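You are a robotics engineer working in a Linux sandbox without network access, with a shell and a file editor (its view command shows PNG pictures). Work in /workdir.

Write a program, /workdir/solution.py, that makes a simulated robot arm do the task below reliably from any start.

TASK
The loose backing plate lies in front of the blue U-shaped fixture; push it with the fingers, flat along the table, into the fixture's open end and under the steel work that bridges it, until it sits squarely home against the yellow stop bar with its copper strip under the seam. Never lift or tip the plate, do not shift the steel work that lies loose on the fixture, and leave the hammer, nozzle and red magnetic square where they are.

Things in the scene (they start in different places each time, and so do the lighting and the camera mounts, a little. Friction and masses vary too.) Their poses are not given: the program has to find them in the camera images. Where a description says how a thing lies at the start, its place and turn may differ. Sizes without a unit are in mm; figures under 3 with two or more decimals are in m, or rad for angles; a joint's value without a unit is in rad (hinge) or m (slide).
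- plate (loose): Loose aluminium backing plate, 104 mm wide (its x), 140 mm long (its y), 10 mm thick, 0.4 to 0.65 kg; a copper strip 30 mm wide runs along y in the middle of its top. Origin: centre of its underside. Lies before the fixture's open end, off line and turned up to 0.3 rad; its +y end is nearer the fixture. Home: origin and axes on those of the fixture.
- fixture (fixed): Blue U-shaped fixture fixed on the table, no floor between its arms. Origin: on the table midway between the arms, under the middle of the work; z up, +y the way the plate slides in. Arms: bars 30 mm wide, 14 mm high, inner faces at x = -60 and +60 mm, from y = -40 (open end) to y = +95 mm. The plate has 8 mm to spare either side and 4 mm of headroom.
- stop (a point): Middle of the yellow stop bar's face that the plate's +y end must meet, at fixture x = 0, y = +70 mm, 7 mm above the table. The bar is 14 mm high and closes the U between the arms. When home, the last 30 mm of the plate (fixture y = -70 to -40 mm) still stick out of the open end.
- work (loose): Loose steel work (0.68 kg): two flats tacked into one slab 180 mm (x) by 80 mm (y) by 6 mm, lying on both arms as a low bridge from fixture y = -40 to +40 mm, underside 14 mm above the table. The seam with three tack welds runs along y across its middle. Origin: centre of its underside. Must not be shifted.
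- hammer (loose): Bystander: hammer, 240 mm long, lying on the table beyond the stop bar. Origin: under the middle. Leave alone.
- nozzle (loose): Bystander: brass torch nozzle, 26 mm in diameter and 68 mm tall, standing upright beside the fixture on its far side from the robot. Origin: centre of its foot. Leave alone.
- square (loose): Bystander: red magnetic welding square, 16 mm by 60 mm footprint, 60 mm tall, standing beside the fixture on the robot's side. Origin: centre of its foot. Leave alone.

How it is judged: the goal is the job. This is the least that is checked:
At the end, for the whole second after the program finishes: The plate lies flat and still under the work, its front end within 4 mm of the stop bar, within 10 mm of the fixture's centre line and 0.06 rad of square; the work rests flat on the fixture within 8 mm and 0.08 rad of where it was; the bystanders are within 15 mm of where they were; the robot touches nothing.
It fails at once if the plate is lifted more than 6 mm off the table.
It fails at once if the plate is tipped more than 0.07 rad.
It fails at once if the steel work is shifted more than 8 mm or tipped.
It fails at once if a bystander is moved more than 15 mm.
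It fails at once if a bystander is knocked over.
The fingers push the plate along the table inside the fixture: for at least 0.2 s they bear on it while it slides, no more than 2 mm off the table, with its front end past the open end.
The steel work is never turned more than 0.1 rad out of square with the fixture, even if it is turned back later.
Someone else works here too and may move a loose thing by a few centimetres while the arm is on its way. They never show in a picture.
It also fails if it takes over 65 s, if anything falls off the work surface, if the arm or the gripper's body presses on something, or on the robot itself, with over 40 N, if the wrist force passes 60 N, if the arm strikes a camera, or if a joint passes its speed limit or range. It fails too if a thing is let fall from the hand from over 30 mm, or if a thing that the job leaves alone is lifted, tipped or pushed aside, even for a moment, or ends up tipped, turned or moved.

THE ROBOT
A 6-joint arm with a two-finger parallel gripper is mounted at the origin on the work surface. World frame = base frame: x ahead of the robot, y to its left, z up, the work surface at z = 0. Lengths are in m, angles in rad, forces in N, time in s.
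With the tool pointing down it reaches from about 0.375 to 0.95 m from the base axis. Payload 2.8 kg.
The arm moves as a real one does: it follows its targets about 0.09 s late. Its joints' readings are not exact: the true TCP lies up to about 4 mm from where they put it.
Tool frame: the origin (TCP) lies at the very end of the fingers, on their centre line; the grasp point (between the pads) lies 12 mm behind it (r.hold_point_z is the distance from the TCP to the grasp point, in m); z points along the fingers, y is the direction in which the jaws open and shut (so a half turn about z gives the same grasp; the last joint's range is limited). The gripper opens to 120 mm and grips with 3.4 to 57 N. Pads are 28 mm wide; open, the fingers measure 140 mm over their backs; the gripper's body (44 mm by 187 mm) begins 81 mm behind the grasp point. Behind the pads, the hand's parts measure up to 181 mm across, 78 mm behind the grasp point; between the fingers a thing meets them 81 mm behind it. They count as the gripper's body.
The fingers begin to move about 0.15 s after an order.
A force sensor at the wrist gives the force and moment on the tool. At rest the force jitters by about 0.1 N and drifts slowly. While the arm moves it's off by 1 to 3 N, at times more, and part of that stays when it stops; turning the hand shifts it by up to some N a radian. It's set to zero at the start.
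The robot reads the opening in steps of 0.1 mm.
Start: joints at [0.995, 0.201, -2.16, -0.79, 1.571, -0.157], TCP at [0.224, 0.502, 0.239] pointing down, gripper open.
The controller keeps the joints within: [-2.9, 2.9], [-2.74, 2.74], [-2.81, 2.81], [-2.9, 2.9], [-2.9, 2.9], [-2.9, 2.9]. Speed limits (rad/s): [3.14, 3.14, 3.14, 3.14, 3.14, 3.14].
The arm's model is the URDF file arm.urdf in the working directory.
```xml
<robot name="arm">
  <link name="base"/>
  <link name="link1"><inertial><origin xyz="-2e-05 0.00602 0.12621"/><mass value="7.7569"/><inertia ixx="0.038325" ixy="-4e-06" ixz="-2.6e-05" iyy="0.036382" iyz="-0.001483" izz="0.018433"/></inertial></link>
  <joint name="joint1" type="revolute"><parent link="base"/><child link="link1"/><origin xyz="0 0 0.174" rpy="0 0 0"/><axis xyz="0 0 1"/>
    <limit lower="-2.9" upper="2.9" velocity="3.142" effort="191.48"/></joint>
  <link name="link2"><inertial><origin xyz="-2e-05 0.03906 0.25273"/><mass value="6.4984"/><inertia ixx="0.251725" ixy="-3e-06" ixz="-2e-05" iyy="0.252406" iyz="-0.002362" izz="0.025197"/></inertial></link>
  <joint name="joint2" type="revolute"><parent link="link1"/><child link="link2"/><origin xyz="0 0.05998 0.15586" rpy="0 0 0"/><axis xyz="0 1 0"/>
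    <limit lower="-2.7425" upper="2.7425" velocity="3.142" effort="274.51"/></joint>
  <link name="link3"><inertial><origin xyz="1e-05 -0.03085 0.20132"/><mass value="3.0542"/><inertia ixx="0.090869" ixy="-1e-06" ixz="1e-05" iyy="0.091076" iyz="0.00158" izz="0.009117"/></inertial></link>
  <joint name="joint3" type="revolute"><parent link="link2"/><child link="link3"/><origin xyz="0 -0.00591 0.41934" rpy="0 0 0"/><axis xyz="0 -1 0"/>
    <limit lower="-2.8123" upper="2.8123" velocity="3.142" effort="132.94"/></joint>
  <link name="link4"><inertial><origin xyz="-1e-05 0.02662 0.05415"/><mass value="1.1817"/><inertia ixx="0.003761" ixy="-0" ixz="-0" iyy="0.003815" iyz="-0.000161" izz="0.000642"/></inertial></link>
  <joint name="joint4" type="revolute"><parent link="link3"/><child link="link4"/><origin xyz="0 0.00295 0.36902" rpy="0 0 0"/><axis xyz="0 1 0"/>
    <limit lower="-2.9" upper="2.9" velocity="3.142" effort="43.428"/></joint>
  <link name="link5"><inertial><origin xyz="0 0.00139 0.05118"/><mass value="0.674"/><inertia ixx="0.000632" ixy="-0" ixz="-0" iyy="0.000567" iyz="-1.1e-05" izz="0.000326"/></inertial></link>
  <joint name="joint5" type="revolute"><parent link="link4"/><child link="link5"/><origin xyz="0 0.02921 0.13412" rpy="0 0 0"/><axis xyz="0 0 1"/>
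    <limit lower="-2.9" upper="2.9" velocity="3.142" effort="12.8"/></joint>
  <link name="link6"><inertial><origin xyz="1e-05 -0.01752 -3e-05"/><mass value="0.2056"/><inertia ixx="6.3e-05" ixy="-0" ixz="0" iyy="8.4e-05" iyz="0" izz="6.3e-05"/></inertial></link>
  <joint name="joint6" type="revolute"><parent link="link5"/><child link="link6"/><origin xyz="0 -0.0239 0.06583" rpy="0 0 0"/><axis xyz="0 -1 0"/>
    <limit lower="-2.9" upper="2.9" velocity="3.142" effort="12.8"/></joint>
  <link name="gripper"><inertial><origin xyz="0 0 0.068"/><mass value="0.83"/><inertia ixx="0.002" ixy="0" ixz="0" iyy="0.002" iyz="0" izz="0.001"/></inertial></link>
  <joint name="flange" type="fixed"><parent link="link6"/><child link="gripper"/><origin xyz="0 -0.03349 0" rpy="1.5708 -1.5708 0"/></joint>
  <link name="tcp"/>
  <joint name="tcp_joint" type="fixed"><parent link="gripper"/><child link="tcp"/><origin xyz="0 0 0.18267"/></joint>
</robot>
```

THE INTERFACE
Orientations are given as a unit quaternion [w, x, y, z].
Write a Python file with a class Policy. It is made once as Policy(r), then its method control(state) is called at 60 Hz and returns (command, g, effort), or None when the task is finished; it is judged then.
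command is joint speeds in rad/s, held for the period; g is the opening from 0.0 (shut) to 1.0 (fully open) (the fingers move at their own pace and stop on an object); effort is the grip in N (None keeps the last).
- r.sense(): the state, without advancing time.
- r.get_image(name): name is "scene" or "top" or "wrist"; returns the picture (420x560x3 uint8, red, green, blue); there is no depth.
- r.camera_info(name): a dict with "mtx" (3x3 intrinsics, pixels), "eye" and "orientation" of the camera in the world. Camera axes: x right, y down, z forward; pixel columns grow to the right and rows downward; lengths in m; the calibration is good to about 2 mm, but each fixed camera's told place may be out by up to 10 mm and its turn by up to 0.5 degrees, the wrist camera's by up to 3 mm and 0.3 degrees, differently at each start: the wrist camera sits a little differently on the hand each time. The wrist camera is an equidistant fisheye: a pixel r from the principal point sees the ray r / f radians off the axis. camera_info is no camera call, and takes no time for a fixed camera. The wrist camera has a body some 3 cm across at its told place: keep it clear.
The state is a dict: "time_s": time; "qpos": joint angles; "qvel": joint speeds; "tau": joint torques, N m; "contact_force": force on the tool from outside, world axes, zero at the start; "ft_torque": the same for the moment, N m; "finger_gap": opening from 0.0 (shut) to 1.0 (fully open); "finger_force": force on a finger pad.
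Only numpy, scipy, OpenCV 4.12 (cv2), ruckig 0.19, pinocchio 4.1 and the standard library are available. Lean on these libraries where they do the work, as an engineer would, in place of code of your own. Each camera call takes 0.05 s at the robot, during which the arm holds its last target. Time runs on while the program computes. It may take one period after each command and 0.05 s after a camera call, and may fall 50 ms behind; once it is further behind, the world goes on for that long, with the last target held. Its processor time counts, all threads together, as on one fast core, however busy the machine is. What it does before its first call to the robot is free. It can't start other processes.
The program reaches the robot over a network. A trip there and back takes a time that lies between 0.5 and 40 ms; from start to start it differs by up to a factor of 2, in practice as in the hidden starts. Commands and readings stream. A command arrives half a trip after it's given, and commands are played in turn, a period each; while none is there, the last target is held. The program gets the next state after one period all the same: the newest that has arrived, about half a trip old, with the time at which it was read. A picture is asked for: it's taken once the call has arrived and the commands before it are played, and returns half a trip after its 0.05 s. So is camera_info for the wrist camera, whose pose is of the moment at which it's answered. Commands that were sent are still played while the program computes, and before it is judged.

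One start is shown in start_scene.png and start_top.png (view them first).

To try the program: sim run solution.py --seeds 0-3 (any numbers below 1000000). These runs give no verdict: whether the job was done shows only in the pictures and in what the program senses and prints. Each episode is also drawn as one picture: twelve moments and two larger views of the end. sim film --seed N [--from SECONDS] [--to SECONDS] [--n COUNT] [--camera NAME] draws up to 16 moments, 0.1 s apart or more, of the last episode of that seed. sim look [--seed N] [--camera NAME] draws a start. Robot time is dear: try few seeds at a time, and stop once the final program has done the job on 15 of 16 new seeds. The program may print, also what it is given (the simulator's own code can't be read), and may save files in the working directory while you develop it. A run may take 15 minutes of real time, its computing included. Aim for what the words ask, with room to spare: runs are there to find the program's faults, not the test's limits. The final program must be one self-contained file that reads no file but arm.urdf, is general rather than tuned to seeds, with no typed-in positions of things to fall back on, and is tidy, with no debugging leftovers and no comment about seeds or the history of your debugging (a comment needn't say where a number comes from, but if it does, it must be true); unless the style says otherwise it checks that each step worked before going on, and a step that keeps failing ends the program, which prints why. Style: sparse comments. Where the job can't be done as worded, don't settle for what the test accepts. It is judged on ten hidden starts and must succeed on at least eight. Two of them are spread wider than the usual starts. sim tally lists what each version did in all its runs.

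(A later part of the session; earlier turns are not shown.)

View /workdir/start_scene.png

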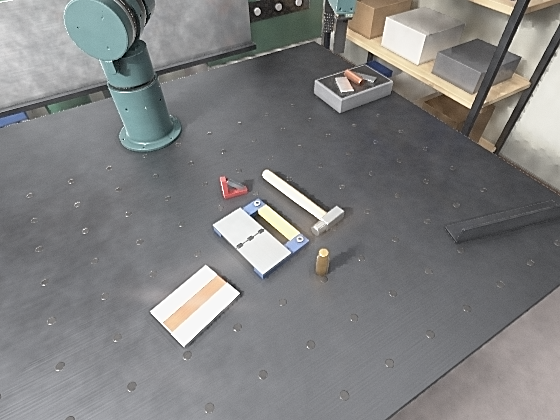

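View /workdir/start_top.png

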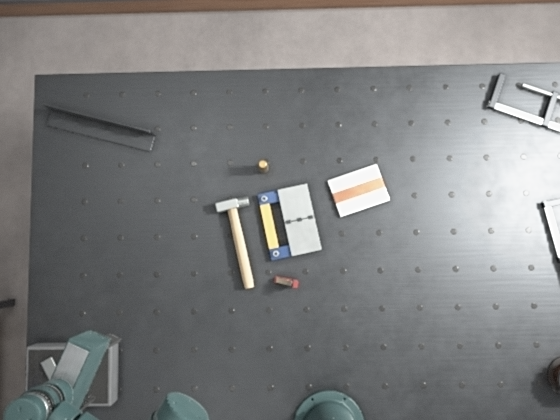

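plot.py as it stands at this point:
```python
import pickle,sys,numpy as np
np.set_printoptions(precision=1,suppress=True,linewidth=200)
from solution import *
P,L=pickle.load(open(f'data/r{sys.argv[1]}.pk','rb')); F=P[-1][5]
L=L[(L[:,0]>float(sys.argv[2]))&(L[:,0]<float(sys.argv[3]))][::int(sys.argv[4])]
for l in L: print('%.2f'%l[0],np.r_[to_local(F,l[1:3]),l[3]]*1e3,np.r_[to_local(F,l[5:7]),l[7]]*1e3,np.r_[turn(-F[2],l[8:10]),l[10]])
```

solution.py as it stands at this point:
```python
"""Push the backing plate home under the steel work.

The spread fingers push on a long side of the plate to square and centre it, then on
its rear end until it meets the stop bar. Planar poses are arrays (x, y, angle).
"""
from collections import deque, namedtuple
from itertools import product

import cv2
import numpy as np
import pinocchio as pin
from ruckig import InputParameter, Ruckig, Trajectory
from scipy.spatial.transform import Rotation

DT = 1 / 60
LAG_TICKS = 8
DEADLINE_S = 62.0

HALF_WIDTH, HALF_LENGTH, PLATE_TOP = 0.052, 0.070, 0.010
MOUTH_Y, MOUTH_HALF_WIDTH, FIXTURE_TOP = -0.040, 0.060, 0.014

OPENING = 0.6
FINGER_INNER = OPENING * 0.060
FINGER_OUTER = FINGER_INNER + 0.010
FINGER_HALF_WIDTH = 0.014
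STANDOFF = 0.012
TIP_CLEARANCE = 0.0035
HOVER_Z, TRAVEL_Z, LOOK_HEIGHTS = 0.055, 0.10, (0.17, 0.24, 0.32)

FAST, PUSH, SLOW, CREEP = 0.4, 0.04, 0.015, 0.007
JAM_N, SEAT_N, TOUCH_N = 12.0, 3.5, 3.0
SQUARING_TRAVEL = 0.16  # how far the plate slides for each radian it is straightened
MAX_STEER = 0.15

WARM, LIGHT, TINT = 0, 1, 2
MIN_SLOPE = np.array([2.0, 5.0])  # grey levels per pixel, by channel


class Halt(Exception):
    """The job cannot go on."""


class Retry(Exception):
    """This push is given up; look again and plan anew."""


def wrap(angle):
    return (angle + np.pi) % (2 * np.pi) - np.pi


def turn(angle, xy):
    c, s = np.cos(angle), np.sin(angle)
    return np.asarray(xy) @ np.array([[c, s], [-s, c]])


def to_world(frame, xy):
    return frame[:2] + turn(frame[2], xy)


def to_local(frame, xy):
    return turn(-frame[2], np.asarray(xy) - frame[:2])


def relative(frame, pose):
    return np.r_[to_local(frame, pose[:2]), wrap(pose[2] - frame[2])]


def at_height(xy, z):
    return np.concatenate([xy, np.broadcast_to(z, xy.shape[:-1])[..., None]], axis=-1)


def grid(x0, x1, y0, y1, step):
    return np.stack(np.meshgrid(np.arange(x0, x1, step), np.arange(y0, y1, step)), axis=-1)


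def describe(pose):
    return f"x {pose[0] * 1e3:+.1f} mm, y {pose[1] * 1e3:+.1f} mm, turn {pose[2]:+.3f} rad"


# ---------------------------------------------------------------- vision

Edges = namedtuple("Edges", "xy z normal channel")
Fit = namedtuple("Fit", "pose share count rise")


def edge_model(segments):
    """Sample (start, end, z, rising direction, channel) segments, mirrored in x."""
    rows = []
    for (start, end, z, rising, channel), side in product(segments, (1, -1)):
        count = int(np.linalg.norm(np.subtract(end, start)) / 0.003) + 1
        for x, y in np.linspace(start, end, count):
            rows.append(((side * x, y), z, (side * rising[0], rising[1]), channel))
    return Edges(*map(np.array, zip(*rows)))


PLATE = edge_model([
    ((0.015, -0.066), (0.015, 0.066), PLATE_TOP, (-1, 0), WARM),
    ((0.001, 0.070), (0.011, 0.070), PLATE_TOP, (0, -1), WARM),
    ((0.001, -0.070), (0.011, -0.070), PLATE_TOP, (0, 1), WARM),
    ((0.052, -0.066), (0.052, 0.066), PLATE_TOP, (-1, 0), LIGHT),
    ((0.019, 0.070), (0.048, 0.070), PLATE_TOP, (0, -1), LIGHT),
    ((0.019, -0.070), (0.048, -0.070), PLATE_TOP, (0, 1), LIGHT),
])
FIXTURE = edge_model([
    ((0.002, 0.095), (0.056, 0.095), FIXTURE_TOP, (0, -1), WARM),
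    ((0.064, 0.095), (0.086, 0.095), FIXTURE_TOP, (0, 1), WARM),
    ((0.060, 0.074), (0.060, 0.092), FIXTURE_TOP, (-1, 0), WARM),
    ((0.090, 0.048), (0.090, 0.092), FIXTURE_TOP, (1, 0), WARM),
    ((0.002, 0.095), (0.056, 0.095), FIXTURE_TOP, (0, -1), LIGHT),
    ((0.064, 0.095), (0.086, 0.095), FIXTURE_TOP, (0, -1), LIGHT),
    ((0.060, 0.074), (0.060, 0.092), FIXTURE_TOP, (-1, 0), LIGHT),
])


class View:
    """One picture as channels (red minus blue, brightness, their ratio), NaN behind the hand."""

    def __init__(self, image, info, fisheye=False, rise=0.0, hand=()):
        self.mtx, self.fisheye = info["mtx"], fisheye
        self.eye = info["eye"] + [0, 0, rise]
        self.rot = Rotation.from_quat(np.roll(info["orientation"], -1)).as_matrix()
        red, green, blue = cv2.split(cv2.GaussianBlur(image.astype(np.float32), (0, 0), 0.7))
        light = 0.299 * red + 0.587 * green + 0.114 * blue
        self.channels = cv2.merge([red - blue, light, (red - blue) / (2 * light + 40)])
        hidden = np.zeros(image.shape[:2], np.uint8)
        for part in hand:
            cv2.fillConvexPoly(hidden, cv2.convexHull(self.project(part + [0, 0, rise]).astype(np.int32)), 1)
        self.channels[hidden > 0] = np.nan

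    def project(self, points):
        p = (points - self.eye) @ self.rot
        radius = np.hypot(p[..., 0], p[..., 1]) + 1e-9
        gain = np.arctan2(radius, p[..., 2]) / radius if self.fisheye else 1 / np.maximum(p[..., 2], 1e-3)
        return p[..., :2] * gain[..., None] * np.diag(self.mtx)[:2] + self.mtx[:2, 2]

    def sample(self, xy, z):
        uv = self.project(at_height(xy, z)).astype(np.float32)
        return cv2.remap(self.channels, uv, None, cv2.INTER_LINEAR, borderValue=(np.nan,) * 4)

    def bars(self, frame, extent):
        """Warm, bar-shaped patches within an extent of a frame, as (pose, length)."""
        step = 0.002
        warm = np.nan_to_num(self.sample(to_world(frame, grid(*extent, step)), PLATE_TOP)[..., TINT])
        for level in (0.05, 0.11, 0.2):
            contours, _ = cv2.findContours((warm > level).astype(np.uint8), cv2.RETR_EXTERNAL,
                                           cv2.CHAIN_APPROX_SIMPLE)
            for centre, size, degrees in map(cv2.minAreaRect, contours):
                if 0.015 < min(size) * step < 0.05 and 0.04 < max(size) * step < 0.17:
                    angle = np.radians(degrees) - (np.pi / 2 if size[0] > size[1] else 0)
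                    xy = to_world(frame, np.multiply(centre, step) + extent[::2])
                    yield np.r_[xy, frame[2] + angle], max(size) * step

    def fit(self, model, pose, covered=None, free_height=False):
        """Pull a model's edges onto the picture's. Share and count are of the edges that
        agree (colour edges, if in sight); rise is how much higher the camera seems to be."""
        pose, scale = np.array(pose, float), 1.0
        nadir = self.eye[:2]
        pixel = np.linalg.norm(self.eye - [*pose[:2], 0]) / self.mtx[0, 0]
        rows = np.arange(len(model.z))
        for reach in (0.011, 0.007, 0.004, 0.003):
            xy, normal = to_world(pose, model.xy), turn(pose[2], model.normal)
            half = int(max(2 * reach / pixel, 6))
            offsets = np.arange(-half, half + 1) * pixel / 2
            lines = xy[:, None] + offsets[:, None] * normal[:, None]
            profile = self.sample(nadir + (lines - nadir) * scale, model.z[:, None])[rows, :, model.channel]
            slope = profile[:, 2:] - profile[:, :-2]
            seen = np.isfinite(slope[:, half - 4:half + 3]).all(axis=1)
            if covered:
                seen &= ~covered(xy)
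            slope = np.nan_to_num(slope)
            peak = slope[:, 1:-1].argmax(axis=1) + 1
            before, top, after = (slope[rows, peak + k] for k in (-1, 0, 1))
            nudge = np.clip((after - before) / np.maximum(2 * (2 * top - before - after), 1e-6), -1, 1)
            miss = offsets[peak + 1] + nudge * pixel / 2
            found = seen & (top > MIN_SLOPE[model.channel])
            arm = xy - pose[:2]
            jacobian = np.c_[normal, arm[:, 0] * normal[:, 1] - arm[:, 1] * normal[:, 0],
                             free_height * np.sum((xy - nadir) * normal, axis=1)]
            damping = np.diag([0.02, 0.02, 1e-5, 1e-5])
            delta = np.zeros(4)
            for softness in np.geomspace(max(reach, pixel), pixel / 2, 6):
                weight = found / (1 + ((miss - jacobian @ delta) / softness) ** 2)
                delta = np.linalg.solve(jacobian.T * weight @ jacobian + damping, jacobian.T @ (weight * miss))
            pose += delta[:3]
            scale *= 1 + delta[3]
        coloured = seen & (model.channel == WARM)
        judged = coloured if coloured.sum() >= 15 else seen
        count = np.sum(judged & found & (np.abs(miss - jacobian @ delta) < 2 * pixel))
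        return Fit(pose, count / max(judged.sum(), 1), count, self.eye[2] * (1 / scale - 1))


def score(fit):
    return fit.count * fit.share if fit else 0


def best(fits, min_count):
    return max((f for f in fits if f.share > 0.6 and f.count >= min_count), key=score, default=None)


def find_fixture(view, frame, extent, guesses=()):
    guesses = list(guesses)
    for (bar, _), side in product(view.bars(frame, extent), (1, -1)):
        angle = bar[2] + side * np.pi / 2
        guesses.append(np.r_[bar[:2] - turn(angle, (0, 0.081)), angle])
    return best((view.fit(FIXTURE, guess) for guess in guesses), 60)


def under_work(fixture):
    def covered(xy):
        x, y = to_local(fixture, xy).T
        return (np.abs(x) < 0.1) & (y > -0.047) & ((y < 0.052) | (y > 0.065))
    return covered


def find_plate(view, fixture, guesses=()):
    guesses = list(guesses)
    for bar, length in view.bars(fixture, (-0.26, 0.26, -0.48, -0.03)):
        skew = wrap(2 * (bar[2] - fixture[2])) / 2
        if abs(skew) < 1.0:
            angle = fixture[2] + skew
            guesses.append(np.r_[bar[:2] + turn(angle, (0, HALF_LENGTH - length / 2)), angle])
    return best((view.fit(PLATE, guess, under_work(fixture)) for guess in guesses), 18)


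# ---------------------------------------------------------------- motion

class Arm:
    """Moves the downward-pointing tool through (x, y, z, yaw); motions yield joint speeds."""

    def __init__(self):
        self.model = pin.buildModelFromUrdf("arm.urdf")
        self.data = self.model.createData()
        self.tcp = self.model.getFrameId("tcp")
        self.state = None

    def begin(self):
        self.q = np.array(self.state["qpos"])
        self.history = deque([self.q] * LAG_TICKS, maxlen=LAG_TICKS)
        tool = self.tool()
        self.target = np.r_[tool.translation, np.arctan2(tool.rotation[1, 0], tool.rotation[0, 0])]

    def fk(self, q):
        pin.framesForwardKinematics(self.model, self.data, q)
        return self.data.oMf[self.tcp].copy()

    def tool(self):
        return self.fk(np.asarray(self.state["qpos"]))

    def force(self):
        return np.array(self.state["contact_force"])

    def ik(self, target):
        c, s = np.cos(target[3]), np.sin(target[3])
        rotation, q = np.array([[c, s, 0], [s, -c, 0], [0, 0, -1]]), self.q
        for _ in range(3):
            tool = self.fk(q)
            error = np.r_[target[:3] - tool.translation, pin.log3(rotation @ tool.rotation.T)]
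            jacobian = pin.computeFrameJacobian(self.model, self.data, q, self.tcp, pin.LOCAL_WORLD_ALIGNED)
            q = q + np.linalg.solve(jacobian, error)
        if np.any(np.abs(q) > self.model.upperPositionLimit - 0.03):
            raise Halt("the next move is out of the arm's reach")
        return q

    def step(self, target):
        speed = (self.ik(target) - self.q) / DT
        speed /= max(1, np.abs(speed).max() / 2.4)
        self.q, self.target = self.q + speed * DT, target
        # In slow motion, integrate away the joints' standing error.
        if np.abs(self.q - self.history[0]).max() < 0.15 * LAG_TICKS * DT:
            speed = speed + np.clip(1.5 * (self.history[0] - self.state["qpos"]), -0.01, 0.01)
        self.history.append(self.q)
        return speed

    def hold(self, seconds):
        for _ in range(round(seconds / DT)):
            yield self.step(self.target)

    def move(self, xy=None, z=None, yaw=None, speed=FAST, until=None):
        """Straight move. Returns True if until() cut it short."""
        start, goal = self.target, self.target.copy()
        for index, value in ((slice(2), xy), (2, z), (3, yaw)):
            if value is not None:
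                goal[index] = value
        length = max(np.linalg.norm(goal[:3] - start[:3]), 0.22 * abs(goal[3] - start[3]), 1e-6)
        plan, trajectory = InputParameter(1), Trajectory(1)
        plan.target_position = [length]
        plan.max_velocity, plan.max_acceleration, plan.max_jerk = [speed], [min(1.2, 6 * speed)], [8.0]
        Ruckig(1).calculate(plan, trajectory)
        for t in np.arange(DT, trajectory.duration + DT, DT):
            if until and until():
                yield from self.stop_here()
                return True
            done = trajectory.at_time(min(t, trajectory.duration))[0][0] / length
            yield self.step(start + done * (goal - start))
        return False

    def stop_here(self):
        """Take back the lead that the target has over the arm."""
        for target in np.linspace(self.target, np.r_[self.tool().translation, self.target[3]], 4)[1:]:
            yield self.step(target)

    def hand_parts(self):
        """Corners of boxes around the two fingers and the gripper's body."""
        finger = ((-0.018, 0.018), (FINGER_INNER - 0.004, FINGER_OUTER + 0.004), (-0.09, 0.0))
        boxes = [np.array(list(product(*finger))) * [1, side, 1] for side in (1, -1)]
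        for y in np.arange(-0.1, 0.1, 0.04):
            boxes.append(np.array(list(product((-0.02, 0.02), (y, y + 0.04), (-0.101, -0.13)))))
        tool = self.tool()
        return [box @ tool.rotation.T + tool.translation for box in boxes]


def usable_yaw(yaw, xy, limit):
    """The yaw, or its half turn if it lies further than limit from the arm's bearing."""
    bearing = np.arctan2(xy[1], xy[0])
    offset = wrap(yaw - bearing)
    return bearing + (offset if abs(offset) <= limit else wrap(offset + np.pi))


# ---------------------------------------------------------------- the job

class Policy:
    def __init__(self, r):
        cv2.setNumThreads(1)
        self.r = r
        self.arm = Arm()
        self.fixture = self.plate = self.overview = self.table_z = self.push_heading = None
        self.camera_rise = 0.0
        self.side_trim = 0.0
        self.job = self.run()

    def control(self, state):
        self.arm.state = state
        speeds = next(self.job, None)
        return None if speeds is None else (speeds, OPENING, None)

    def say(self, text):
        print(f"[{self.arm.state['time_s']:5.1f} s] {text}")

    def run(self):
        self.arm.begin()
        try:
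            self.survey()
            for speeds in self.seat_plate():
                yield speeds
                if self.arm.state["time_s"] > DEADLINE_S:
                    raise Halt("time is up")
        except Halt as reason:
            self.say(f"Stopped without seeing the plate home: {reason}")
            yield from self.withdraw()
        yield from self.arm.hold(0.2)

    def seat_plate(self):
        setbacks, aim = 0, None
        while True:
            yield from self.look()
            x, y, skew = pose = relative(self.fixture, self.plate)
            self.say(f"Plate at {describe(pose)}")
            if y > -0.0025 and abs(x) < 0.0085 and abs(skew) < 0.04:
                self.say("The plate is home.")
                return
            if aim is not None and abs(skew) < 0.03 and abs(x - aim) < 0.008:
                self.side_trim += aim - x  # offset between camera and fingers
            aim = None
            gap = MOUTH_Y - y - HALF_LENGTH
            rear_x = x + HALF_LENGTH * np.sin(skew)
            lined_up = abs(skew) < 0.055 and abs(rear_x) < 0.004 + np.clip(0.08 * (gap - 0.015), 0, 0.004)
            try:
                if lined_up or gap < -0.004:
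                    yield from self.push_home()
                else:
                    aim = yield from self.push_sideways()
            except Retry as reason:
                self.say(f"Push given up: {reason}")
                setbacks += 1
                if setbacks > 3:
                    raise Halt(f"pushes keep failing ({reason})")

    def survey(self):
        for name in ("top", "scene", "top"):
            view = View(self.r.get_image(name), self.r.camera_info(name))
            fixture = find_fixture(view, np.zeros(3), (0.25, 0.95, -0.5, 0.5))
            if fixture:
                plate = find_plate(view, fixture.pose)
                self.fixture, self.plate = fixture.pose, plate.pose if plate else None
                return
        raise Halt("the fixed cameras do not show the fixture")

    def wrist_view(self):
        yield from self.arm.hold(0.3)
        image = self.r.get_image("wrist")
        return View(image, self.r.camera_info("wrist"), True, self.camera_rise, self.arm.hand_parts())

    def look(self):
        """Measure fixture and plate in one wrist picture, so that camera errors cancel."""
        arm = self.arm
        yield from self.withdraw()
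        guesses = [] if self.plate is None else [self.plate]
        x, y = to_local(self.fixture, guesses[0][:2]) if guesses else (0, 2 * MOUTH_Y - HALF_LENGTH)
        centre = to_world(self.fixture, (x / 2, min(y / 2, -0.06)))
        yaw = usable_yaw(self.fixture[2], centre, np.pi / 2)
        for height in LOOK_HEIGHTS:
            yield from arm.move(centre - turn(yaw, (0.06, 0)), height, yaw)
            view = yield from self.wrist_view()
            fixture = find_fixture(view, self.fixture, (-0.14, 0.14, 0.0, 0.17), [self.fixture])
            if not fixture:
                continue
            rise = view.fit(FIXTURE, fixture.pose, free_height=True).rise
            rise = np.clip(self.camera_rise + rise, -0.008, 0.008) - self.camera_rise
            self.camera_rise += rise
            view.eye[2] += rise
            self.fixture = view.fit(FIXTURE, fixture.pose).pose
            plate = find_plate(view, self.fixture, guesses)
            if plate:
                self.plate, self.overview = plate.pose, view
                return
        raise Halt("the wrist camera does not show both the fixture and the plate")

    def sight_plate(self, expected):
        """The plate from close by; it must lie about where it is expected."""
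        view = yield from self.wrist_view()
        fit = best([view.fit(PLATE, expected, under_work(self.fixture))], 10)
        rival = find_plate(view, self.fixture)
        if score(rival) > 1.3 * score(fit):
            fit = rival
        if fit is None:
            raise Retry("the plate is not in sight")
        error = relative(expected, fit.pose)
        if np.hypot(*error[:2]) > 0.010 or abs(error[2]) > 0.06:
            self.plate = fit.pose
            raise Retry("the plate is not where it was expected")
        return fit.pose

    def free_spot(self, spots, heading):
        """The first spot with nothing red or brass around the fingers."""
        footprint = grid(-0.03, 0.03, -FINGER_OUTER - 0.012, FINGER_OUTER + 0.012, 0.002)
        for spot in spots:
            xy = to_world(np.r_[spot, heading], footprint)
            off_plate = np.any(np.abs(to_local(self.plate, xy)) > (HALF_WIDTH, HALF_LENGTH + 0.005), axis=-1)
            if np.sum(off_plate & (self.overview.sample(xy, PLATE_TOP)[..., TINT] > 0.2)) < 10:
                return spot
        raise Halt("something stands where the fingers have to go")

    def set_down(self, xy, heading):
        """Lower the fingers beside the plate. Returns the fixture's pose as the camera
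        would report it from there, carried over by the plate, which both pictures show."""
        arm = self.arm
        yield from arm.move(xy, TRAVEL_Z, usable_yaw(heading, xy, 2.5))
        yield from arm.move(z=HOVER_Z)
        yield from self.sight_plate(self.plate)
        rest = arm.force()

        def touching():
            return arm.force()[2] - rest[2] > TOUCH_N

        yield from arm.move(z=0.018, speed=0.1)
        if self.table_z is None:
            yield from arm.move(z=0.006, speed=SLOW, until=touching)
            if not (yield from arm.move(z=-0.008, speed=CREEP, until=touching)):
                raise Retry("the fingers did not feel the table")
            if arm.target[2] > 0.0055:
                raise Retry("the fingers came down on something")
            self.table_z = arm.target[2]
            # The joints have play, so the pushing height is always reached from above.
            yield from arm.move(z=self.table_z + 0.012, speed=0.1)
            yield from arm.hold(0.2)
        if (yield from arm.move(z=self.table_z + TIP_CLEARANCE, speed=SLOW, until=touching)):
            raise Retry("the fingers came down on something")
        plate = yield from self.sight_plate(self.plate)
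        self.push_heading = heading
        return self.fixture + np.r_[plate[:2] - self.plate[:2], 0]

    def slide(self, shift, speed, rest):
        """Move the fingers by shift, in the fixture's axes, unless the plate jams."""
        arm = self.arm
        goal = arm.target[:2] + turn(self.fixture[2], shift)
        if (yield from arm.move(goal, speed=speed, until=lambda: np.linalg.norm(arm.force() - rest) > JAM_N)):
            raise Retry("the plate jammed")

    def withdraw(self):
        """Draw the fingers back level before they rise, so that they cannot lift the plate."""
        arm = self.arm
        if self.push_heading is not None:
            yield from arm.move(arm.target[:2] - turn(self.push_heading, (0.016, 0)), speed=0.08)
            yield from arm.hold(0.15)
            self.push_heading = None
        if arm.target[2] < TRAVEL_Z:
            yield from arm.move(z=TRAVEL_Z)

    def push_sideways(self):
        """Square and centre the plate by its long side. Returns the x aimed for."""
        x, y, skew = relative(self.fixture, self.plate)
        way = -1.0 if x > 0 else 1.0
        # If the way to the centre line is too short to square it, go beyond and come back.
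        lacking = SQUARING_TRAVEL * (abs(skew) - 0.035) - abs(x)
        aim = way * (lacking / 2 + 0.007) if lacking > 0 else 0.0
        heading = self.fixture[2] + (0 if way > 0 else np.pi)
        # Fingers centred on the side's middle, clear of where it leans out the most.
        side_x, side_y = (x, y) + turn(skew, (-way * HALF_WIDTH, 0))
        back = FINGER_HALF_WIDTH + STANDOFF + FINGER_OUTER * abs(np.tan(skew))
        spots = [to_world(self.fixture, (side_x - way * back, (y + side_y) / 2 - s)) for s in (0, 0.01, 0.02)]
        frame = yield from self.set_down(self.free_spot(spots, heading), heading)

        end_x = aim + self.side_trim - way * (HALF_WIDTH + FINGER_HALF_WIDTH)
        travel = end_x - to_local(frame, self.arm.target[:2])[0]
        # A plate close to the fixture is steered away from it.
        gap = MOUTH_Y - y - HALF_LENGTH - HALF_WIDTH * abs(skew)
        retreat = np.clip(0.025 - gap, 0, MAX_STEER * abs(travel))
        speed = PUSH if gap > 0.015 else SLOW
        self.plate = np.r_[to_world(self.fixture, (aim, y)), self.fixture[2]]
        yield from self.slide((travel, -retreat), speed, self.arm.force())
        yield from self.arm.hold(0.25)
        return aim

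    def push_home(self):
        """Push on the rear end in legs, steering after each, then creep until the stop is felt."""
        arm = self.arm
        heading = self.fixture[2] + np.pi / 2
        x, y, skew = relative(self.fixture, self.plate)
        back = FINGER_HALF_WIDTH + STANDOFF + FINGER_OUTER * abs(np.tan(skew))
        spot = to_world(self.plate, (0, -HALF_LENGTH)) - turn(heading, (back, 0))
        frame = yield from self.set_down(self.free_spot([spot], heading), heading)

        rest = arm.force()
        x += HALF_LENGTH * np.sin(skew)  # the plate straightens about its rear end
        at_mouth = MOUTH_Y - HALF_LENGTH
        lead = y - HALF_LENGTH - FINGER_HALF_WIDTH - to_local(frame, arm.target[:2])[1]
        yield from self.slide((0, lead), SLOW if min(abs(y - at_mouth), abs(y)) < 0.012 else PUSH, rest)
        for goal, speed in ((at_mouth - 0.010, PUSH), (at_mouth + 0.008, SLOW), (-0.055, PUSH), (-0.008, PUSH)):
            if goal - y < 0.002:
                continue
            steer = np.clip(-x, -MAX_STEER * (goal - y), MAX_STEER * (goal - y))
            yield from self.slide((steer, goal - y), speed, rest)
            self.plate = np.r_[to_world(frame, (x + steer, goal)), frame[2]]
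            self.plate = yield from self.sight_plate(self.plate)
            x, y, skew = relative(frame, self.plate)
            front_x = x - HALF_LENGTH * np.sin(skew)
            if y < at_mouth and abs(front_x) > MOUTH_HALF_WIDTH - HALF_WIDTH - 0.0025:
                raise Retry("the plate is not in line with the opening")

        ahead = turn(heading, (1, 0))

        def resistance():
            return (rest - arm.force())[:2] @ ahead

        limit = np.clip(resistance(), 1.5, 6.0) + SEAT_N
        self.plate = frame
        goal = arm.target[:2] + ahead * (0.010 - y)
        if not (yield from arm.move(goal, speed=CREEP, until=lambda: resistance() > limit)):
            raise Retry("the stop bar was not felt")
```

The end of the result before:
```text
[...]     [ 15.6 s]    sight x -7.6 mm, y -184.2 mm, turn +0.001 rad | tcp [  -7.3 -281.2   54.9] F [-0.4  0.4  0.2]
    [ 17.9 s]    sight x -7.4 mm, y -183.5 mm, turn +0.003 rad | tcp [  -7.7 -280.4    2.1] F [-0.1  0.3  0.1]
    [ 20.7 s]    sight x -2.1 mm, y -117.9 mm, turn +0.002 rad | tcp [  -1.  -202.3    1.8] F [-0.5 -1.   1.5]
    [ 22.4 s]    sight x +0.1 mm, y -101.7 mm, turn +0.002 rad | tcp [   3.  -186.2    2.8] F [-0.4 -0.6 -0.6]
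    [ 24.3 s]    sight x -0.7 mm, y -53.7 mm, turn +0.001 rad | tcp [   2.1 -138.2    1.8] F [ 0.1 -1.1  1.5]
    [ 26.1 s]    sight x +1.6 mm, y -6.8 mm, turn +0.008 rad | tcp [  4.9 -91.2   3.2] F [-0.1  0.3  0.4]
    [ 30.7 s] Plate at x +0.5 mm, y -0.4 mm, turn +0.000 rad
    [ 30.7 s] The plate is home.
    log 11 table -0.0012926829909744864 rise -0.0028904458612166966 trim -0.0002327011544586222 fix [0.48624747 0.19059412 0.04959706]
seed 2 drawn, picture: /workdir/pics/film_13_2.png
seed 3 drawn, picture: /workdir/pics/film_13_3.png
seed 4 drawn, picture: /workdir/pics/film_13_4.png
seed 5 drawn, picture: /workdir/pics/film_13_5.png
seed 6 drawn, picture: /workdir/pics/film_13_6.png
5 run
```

```bash
cd /workdir; python3 plot.py 10 25.5 35.6 9; for n in 7 8 9 10 11; do python3 - $n <<'E'
import pickle,sys,numpy as np
from solution import *
P,L=pickle.load(open(f'data/r{sys.argv[1]}.pk','rb')); F=P[-1][5]
M=L[(L[:,0]>P[-2][0])&(L[:,0]<P[-1][0])&(L[:,3]<.01)]; f=-turn(-F[2],M[:,8:10])[:,1]; c=f>2.5
print('seat peak %.1f  fz min %.1f  dur %.2f  dz %.2f'%(f.max(),M[c,10].min(),c.sum()/60,1e3*(M[c,7].max()-M[c,7][0])))
E
done
python3 - <<'E'
import pickle,cv2,numpy as np
from solution import *
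o=[]
for n in (8,10,11):
    t,im,c,q,rise,F,PL=pickle.load(open(f'data/r{n}.pk','rb'))[0][-1]
    v=View(im,c,True,rise); f=v.fit(FIXTURE,F).pose
    uv=v.project(at_height(to_world(f,grid(-.1,.1,-.08,.105,.0004)),.012)).astype('f')
    o.append(cv2.remap(im,uv,None,cv2.INTER_CUBIC)[::-1,:,::-1])
cv2.imwrite('m.png',np.hstack(o))
E
```

View /workdir/m.png

```text
25.51 [  -2.  -253.7    2.8] [  -1.9 -253.3    2.8] [-0.2  0.   0.3]
25.66 [  -2.  -249.8    2.8] [  -1.8 -252.9    2.8] [-0.  -0.2  0.5]
25.81 [  -2.  -244.2    2.8] [  -1.  -249.     3.1] [-0.1  0.1  0.2]
25.96 [  -2.  -242.9    2.8] [  -0.  -244.     3.4] [0.1 0.1 0.4]
26.11 [  -1.8 -240.1    2.8] [  -0.1 -243.1    3.4] [ 0.3 -0.5  0.5]
26.26 [  -1.5 -234.2    2.8] [  -2.  -240.     2.6] [-0.3 -2.5  0.2]
26.41 [  -1.2 -228.2    2.8] [  -2.1 -233.8    2.6] [ 0.  -1.6  1.2]
26.56 [  -0.9 -222.2    2.8] [  -1.9 -227.3    2.4] [-0.  -1.6  1.5]
26.71 [  -0.6 -216.2    2.8] [  -1.7 -221.1    2.3] [ 0.  -1.5  1.4]
26.86 [  -0.3 -210.2    2.8] [  -1.4 -215.     2.3] [-0.3 -1.6  1.7]
27.01 [  -0.  -205.6    2.8] [  -1.1 -209.1    2.3] [-0.3 -1.1  1.3]
27.16 [  -0.  -205.1    2.8] [  -0.9 -204.9    2.3] [ 0.1 -1.   1.6]
27.31 [  -0.  -205.1    2.8] [  -0.9 -204.6    2.2] [-0.  -1.3  1.7]
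27.57 [   0.  -204.9    2.8] [  -0.9 -204.6    2.2] [-0.  -1.4  1.4]
27.73 [   0.1 -203.2    2.8] [  -0.9 -204.6    2.2] [-0.2 -1.3  1.5]
27.88 [   0.2 -200.9    2.8] [  -0.9 -202.6    2.2] [-0.2 -1.4  1. ]
28.02 [   0.3 -198.7    2.8] [  -0.7 -200.     2.5] [-0.1 -0.7 -0.5]
28.18 [   0.4 -196.4    2.8] [  -0.3 -197.9    2.9] [-0.2 -0.8 -0.7]
28.32 [   0.5 -194.2    2.8] [   0.4 -196.1    3.2] [-0.6 -1.1 -0.2]
28.48 [   0.6 -191.9    2.8] [   1.4 -194.2    3.6] [ 0.1 -0.8 -0.7]
28.62 [   0.7 -189.7    2.8] [   1.8 -192.1    3.8] [ 0.1 -0.9 -0.9]
28.77 [   0.8 -187.4    2.8] [   1.9 -189.8    3.8] [-0.  -0.8 -0.7]
28.93 [   0.9 -185.5    2.8] [   2.  -187.5    3.8] [-0.  -0.6 -0.8]
29.07 [   0.9 -185.2    2.8] [   2.  -185.7    3.8] [ 0.1 -0.9 -0.6]
29.23 [   0.9 -185.2    2.8] [   2.  -185.5    3.8] [-0.  -1.1 -0.6]
29.50 [   0.9 -185.     2.8] [   2.  -185.5    3.8] [-0.1 -0.8 -0.6]
29.65 [   0.8 -181.1    2.8] [   1.9 -185.4    3.7] [ 0.  -1.9  1.2]
29.80 [   0.6 -175.1    2.8] [   1.9 -181.     3.7] [-0.1 -1.6  1.5]
29.95 [   0.4 -169.1    2.8] [   1.8 -174.7    3.7] [-0.4 -1.8  1.8]
30.10 [   0.2 -163.1    2.8] [   1.1 -168.6    2.7] [ 0.  -1.6  1.2]
30.25 [   0.  -157.1    2.8] [   0.7 -162.7    2.3] [-0.2 -1.1  1.7]
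30.40 [  -0.1 -151.1    2.8] [  -0.3 -156.3    2. ] [ 0.4 -1.4  1.4]
30.55 [  -0.3 -145.1    2.8] [  -1.4 -150.2    1.7] [ 0.2 -1.2  1.5]
30.70 [  -0.5 -139.3    2.8] [  -1.8 -144.2    1.7] [-0.4 -1.4  1.5]
30.85 [  -0.6 -137.2    2.8] [  -2.4 -138.5    1.5] [ 0.2 -1.1  1.3]
31.00 [  -0.6 -137.2    2.8] [  -2.7 -136.9    1.4] [ 0.2 -1.3  1.2]
31.15 [  -0.6 -137.2    2.8] [  -2.7 -136.9    1.4] [-0.  -1.   1.4]
31.42 [  -0.4 -135.     2.8] [  -2.7 -136.9    1.4] [-0.2 -1.3  1.5]
31.57 [  -0.1 -129.2    2.8] [  -2.  -134.2    1.6] [-0.6 -1.3 -1. ]
31.72 [   0.3 -123.2    2.8] [  -0.1 -128.2    2.4] [-0.  -0.8 -0.5]
31.87 [   0.6 -117.2    2.8] [   0.6 -122.2    2.5] [-0.  -0.8 -0.9]
32.02 [   1.  -111.2    2.8] [   1.1 -116.3    2.7] [-0.4 -0.7 -0.6]
32.17 [   1.4 -105.2    2.8] [   1.6 -110.3    3.1] [-0.4 -0.5 -0.8]
32.32 [  1.7 -99.2   2.8] [   2.3 -104.4    3.7] [ 0.  -0.5 -0.7]
32.47 [  2.1 -93.3   2.8] [  2.6 -98.7   3.8] [-0.3 -0.9 -0.8]
32.62 [  2.2 -90.6   2.8] [  3.1 -92.9   4. ] [-0.3 -0.8 -0.6]
32.77 [  2.2 -90.6   2.8] [  3.2 -90.8   4.1] [-0.2 -0.7 -0.4]
32.92 [  2.2 -90.6   2.8] [  3.2 -90.8   4.1] [-0.4 -0.7 -0.1]
33.18 [  2.2 -90.3   2.8] [  3.2 -90.8   4.1] [-0.2 -0.6 -0. ]
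33.33 [  2.2 -89.2   2.8] [  3.1 -90.7   4.1] [-0.3 -1.1  0.3]
33.48 [  2.2 -88.2   2.8] [  2.6 -89.5   3.2] [ 0.5 -1.2  1.5]
33.63 [  2.2 -87.1   2.8] [  2.3 -88.3   2.4] [ 0.1 -1.2  1.7]
33.78 [  2.2 -86.1   2.8] [  2.  -87.3   2.1] [-0.  -1.3  1.7]
33.93 [  2.2 -85.    2.8] [  1.8 -86.2   2.1] [ 0.2 -1.6  1.6]
34.08 [  2.2 -84.    2.8] [  1.7 -85.2   2. ] [ 0.2 -1.4  1.8]
34.23 [  2.2 -82.9   2.8] [  1.6 -83.9   2. ] [ 0.  -1.7  1.4]
34.38 [  2.2 -81.9   2.8] [  1.7 -83.8   2.1] [-0.4 -4.3  1.9]
34.53 [  1.7 -83.9   2.1] [  1.8 -83.7   2.1] [-0.2 -6.9  1.5]
34.68 [  1.7 -90.7   2.1] [  1.8 -83.7   2.1] [-0.4 -7.1  1.5]
34.83 [  1.7 -99.1   2.1] [  2.5 -85.6   1.9] [-0.2  0.6  0.1]
34.98 [  1.7 -99.8   2.1] [  2.9 -95.7   2.3] [-0.4  0.2  0. ]
35.13 [  1.7 -99.8   2.5] [  1.8 -99.    2.1] [-0.1  0.1 -0.1]
35.28 [  1.7 -99.8  15.2] [   0.9 -100.3    1.8] [ 0.5 -0.1  0.3]
35.43 [  1.7 -99.8  50.1] [  -0.9 -100.7   14.9] [-0.4  1.1 -0.9]
35.58 [  1.7 -99.8  85.5] [   0.6 -100.7   51.2] [-0.8  0.2  0.1]
seat peak 7.1  fz min -1.9  dur 0.47  dz 0.09
seat peak 7.1  fz min 1.6  dur 0.45  dz 0.04
seat peak 6.6  fz min -0.3  dur 0.48  dz 0.08
seat peak 7.1  fz min -0.1  dur 0.50  dz 0.08
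seat peak 6.7  fz min 3.3  dur 0.45  dz 0.02
```

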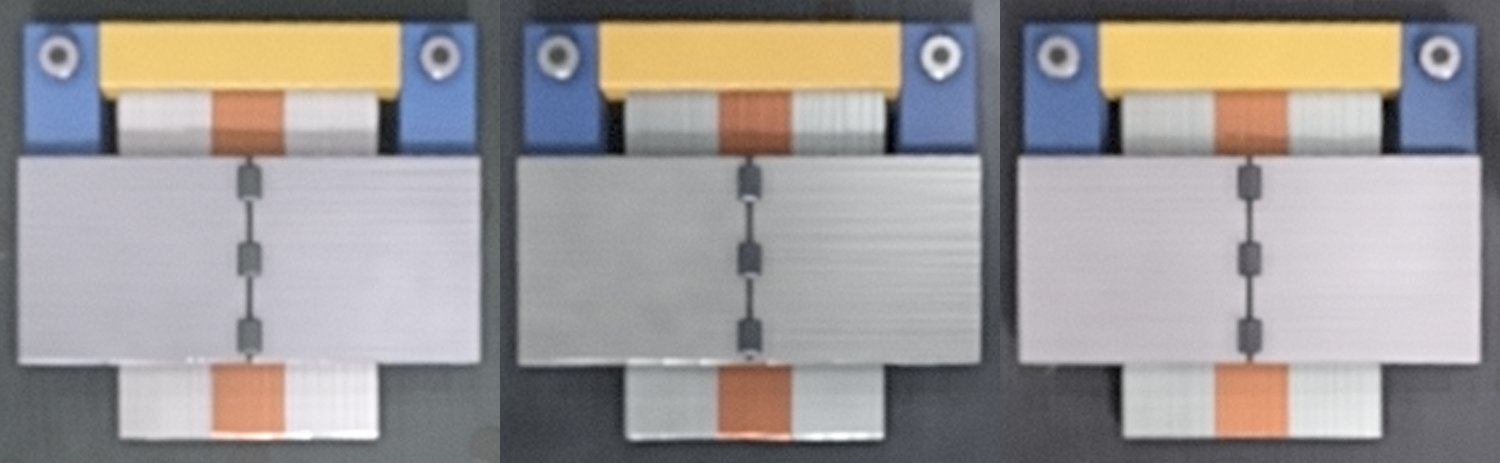

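```bash
cd /workdir; python3 - <<'E'
s=open('solution.py').read()
def rep(a,b):
    global s
    assert s.count(a)==1,a
    s=s.replace(a,b)
rep("DEADLINE_S = 62.0\n","DEADLINE_S = 62.0\nMAX_SETBACKS, MAX_PUSHES = 3, 7\nUPRIGHT_REACH = 0.39\n")
rep('''    def ik(self, target):
        c, s = np.cos(target[3]), np.sin(target[3])
        rotation, q = np.array([[c, s, 0], [s, -c, 0], [0, 0, -1]]), self.q
        for _ in range(3):
            tool = self.fk(q)
            error = np.r_[target[:3] - tool.translation, pin.log3(rotation @ tool.rotation.T)]
''','''    def tip(self):
        """The measured TCP, at the height of the fingers' lowest edge."""
        tool = self.tool()
        return tool.translation - [0, 0, FINGER_HALF_WIDTH * abs(tool.rotation[2, 0])]

    def ik(self, target):
        # Close to the base the hand leans outward, about the line through both fingertips.
        x, y, z, yaw = target
        lean = np.clip((UPRIGHT_REACH - np.hypot(x, y)) / 0.25, 0, 0.4) * np.cos(yaw - np.arctan2(y, x))
        position = np.array([x, y, z + FINGER_HALF_WIDTH * abs(np.sin(lean))])
        rotation, q = pin.rpy.rpyToMatrix(np.pi, lean, yaw), self.q
        for _ in range(3):
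            tool = self.fk(q)
            error = np.r_[position - tool.translation, pin.log3(rotation @ tool.rotation.T)]
''')
rep("np.r_[self.tool().translation, self.target[3]]","np.r_[self.tip(), self.target[3]]")
rep('''        setbacks, aim = 0, None
        while True:
''','''        setbacks, aim = 0, None
        for pushes in range(MAX_PUSHES + 1):
''')
rep("y > -0.0025","y > -0.003")
rep('''                return
            if aim is''','''                return
            if pushes == MAX_PUSHES:
                raise Halt(f"the plate is still not home after {pushes} pushes")
            if aim is''')
rep('''            lined_up = abs(skew) < 0.055 and abs(rear_x) < 0.004 + np.clip(0.08 * (gap - 0.015), 0, 0.004)
            try:
                if lined_up or gap < -0.004:
                    yield from self.push_home()
                else:
                    aim = yield from self.push_sideways()
''','''            # The longer the run up to the opening, the more the last push can put right.
            skew_limit = np.interp(gap, (0.0, 0.025), (0.02, 0.055))
            x_limit = np.interp(gap, (0.015, 0.065), (0.004, 0.008))
            try:
                if gap < -0.004 or (abs(skew) < skew_limit and abs(rear_x) < x_limit):
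                    yield from self.push_home()
                else:
                    aim = yield from self.push_sideways(skew_limit)
''')
rep("setbacks > 3","setbacks > MAX_SETBACKS")
rep("def push_sideways(self):","def push_sideways(self, skew_limit):")
rep("(abs(skew) - 0.035)","(abs(skew) - 0.6 * skew_limit)")
rep('''            steer = np.clip(-x,''','''            x += turn(-frame[2], arm.target[:2] - arm.tip()[:2])[0]  # the arm's own error is no cause to steer
            steer = np.clip(-x,''')
open('solution.py','w').write(s)
E
python3 - <<'E'
from solution import *
import solution
np.set_printoptions(precision=3,suppress=True)
arm=Arm()
for z in (0,.1,.17):
  arm.q=np.array([-0.2,0.42,-2.26,-1.1,1.57,-0.2])
  for x in np.arange(.54,.265,-.01):
    arm.q=arm.ik(np.array([x,0,z,0.2]))
    if round(x*100) in (38,33,28): T=arm.fk(arm.q); print(z,round(x,2),arm.q,T.rotation[:,2],arm.data.oMi[4].translation)
E
cat > scan.py <<'E'
import subprocess,pickle,os,sys
from solution import *
c=pickle.load(open('data/p1.pk','rb'))[0][0][2]
for s in range(7,47):
    p=subprocess.run(['sim','look','--seed',str(s),'--camera','top'],capture_output=True,text=True).stdout.split()[-1]
    v=View(cv2.imread(p)[...,::-1],c); f=find_fixture(v,np.zeros(3),(0.25,0.95,-0.5,0.5)); pl=f and find_plate(v,f.pose)
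    print(s,f and (f.pose.round(2),round(f.share,2)),pl and (describe(relative(f.pose,pl.pose)),pl.pose[:2].round(2),round(pl.share,2)))
E
python3 scan.py | sed 's/np.float64//g;s/array//g'
```

```text
0 0.38 [-0.219  0.924 -2.651 -1.968  1.555 -0.418] [-0.038 -0.008 -0.999] [0.188 0.017 0.248]
0 0.33 [-0.197  0.767 -2.68  -1.659  1.481 -0.387] [-0.228 -0.046 -0.972] [0.188 0.021 0.28 ]
0 0.28 [-0.186  0.677 -2.709 -1.449  1.427 -0.359] [-0.374 -0.076 -0.924] [0.181 0.024 0.299]
0.1 0.38 [-0.219  0.399 -2.697 -1.49   1.555 -0.418] [-0.038 -0.008 -0.999] [0.188 0.017 0.348]
0.1 0.33 [-0.197  0.225 -2.68  -1.117  1.481 -0.387] [-0.228 -0.046 -0.972] [0.188 0.021 0.38 ]
0.1 0.28 [-0.186  0.118 -2.681 -0.862  1.427 -0.359] [-0.374 -0.076 -0.924] [0.181 0.024 0.399]
0.17 0.38 [-0.219  0.041 -2.644 -1.079  1.555 -0.418] [-0.038 -0.008 -0.999] [0.188 0.017 0.418]
0.17 0.33 [-0.197 -0.091 -2.6   -0.721  1.481 -0.387] [-0.228 -0.046 -0.972] [0.188 0.021 0.45 ]
0.17 0.28 [-0.186 -0.177 -2.584 -0.471  1.427 -0.359] [-0.374 -0.076 -0.924] [0.181 0.024 0.469]
7 (([ 0.58,  0.25, -0.06]), (0.98)) ('x +35.8 mm, y -179.3 mm, turn -0.131 rad', ([0.61, 0.07]), (1.0))
8 (([0.54, 0.17, 0.17]), (0.98)) ('x -18.2 mm, y -178.1 mm, turn -0.149 rad', ([ 0.56, -0.01]), (1.0))
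9 (([0.64, 0.13, 0.21]), (0.98)) ('x -22.5 mm, y -177.5 mm, turn -0.259 rad', ([ 0.66, -0.05]), (1.0))
10 (([ 0.57,  0.14, -0.09]), (0.98)) ('x +6.1 mm, y -151.2 mm, turn -0.101 rad', ([ 0.57, -0.01]), (1.0))
11 (([ 0.49,  0.19, -0.1 ]), (1.0)) ('x +45.4 mm, y -168.2 mm, turn +0.006 rad', ([0.52, 0.02]), (1.0))
12 (([ 0.6 ,  0.28, -0.05]), (0.98)) ('x +41.8 mm, y -161.5 mm, turn +0.011 rad', ([0.63, 0.11]), (1.0))
13 (([ 0.49,  0.19, -0.  ]), (1.0)) ('x +42.7 mm, y -151.0 mm, turn +0.186 rad', ([0.53, 0.04]), (1.0))
14 (([0.54, 0.22, 0.21]), (1.0)) ('x +8.9 mm, y -174.4 mm, turn -0.268 rad', ([0.58, 0.05]), (1.0))
15 (([ 0.57,  0.17, -0.12]), (0.98)) ('x +9.1 mm, y -151.5 mm, turn +0.205 rad', ([0.56, 0.02]), (1.0))
16 (([0.63, 0.09, 0.04]), (1.0)) ('x -20.7 mm, y -161.5 mm, turn +0.122 rad', ([ 0.62, -0.07]), (1.0))
17 (([0.58, 0.01, 0.01]), (0.98)) ('x +31.8 mm, y -203.9 mm, turn +0.070 rad', ([ 0.61, -0.19]), (1.0))
18 (([ 0.56,  0.15, -0.11]), (0.98)) ('x +9.4 mm, y -194.0 mm, turn +0.138 rad', ([ 0.55, -0.04]), (1.0))
19 (([ 0.56,  0.3 , -0.09]), (0.98)) ('x -2.5 mm, y -155.6 mm, turn -0.045 rad', ([0.54, 0.14]), (1.0))
20 (([0.57, 0.09, 0.09]), (0.98)) ('x +26.1 mm, y -177.3 mm, turn -0.142 rad', ([ 0.61, -0.08]), (1.0))
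21 (([ 0.65,  0.19, -0.06]), (0.98)) ('x +45.6 mm, y -170.4 mm, turn +0.096 rad', ([0.68, 0.02]), (1.0))
22 (([0.66, 0.09, 0.15]), (0.98)) ('x -22.1 mm, y -180.4 mm, turn -0.271 rad', ([ 0.66, -0.09]), (1.0))
23 (([ 0.68,  0.08, -0.1 ]), (0.98)) ('x +27.7 mm, y -176.1 mm, turn -0.094 rad', ([ 0.69, -0.1 ]), (1.0))
24 (([0.61, 0.  , 0.06]), (0.98)) ('x +30.6 mm, y -161.3 mm, turn -0.054 rad', ([ 0.65, -0.16]), (1.0))
25 (([ 0.6 , -0.02,  0.05]), (0.99)) ('x -15.0 mm, y -187.5 mm, turn +0.252 rad', ([ 0.59, -0.21]), (1.0))
26 (([0.63, 0.03, 0.14]), (0.98)) ('x +16.9 mm, y -189.6 mm, turn -0.096 rad', ([ 0.67, -0.15]), (1.0))
27 (([ 0.52,  0.19, -0.01]), (0.99)) ('x -4.2 mm, y -153.1 mm, turn -0.196 rad', ([0.51, 0.04]), (1.0))
28 (([ 0.58,  0.11, -0.12]), (0.98)) ('x +14.8 mm, y -160.9 mm, turn +0.191 rad', ([ 0.57, -0.06]), (1.0))
29 (([0.57, 0.14, 0.01]), (0.98)) ('x -24.3 mm, y -195.4 mm, turn +0.067 rad', ([ 0.55, -0.05]), (1.0))
30 (([0.51, 0.05, 0.15]), (1.0)) ('x +5.8 mm, y -175.2 mm, turn +0.086 rad', ([ 0.54, -0.12]), (1.0))
31 (([0.6 , 0.02, 0.05]), (1.0)) ('x +46.6 mm, y -181.6 mm, turn +0.292 rad', ([ 0.66, -0.16]), (1.0))
32 (([0.49, 0.04, 0.03]), (0.98)) ('x +37.8 mm, y -180.6 mm, turn +0.027 rad', ([ 0.54, -0.14]), (1.0))
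33 (([ 0.52,  0.07, -0.04]), (0.98)) ('x -9.6 mm, y -180.6 mm, turn -0.270 rad', ([ 0.5 , -0.11]), (1.0))
34 (([0.43, 0.26, 0.13]), (0.98)) ('x +12.5 mm, y -151.0 mm, turn +0.100 rad', ([0.47, 0.11]), (1.0))
35 (([0.46, 0.17, 0.27]), (0.98)) ('x +37.4 mm, y -160.4 mm, turn -0.199 rad', ([0.54, 0.03]), (1.0))
36 (([0.54, 0.12, 0.03]), (0.98)) ('x -7.4 mm, y -195.0 mm, turn -0.059 rad', ([ 0.54, -0.07]), (1.0))
37 (([0.54, 0.01, 0.18]), (0.98)) ('x -12.4 mm, y -200.3 mm, turn +0.118 rad', ([ 0.56, -0.19]), (1.0))
38 (([0.61, 0.13, 0.12]), (0.99)) ('x +7.3 mm, y -177.4 mm, turn -0.262 rad', ([ 0.63, -0.04]), (1.0))
39 (([0.64, 0.15, 0.01]), (0.98)) ('x +44.7 mm, y -165.8 mm, turn +0.095 rad', ([ 0.69, -0.02]), (1.0))
40 (([ 0.55,  0.08, -0.09]), (0.98)) ('x +20.3 mm, y -164.6 mm, turn -0.235 rad', ([ 0.55, -0.08]), (1.0))
41 (([0.54, 0.26, 0.21]), (0.98)) ('x -0.2 mm, y -175.7 mm, turn +0.214 rad', ([0.58, 0.09]), (1.0))
42 (([0.6 , 0.03, 0.13]), (0.98)) ('x -16.0 mm, y -178.3 mm, turn +0.252 rad', ([ 0.6 , -0.15]), (1.0))
43 (([0.5 , 0.15, 0.2 ]), (0.98)) ('x +7.0 mm, y -185.3 mm, turn +0.240 rad', ([ 0.54, -0.03]), (1.0))
44 (([0.61, 0.06, 0.3 ]), (0.99)) ('x +25.5 mm, y -171.2 mm, turn -0.056 rad', ([ 0.69, -0.1 ]), (1.0))
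45 (([0.55, 0.04, 0.2 ]), (0.98)) ('x +5.9 mm, y -172.9 mm, turn +0.202 rad', ([ 0.59, -0.13]), (1.0))
46 (([0.62, 0.13, 0.14]), (0.98)) ('x +12.7 mm, y -164.3 mm, turn -0.004 rad', ([ 0.66, -0.03]), (1.0))
```

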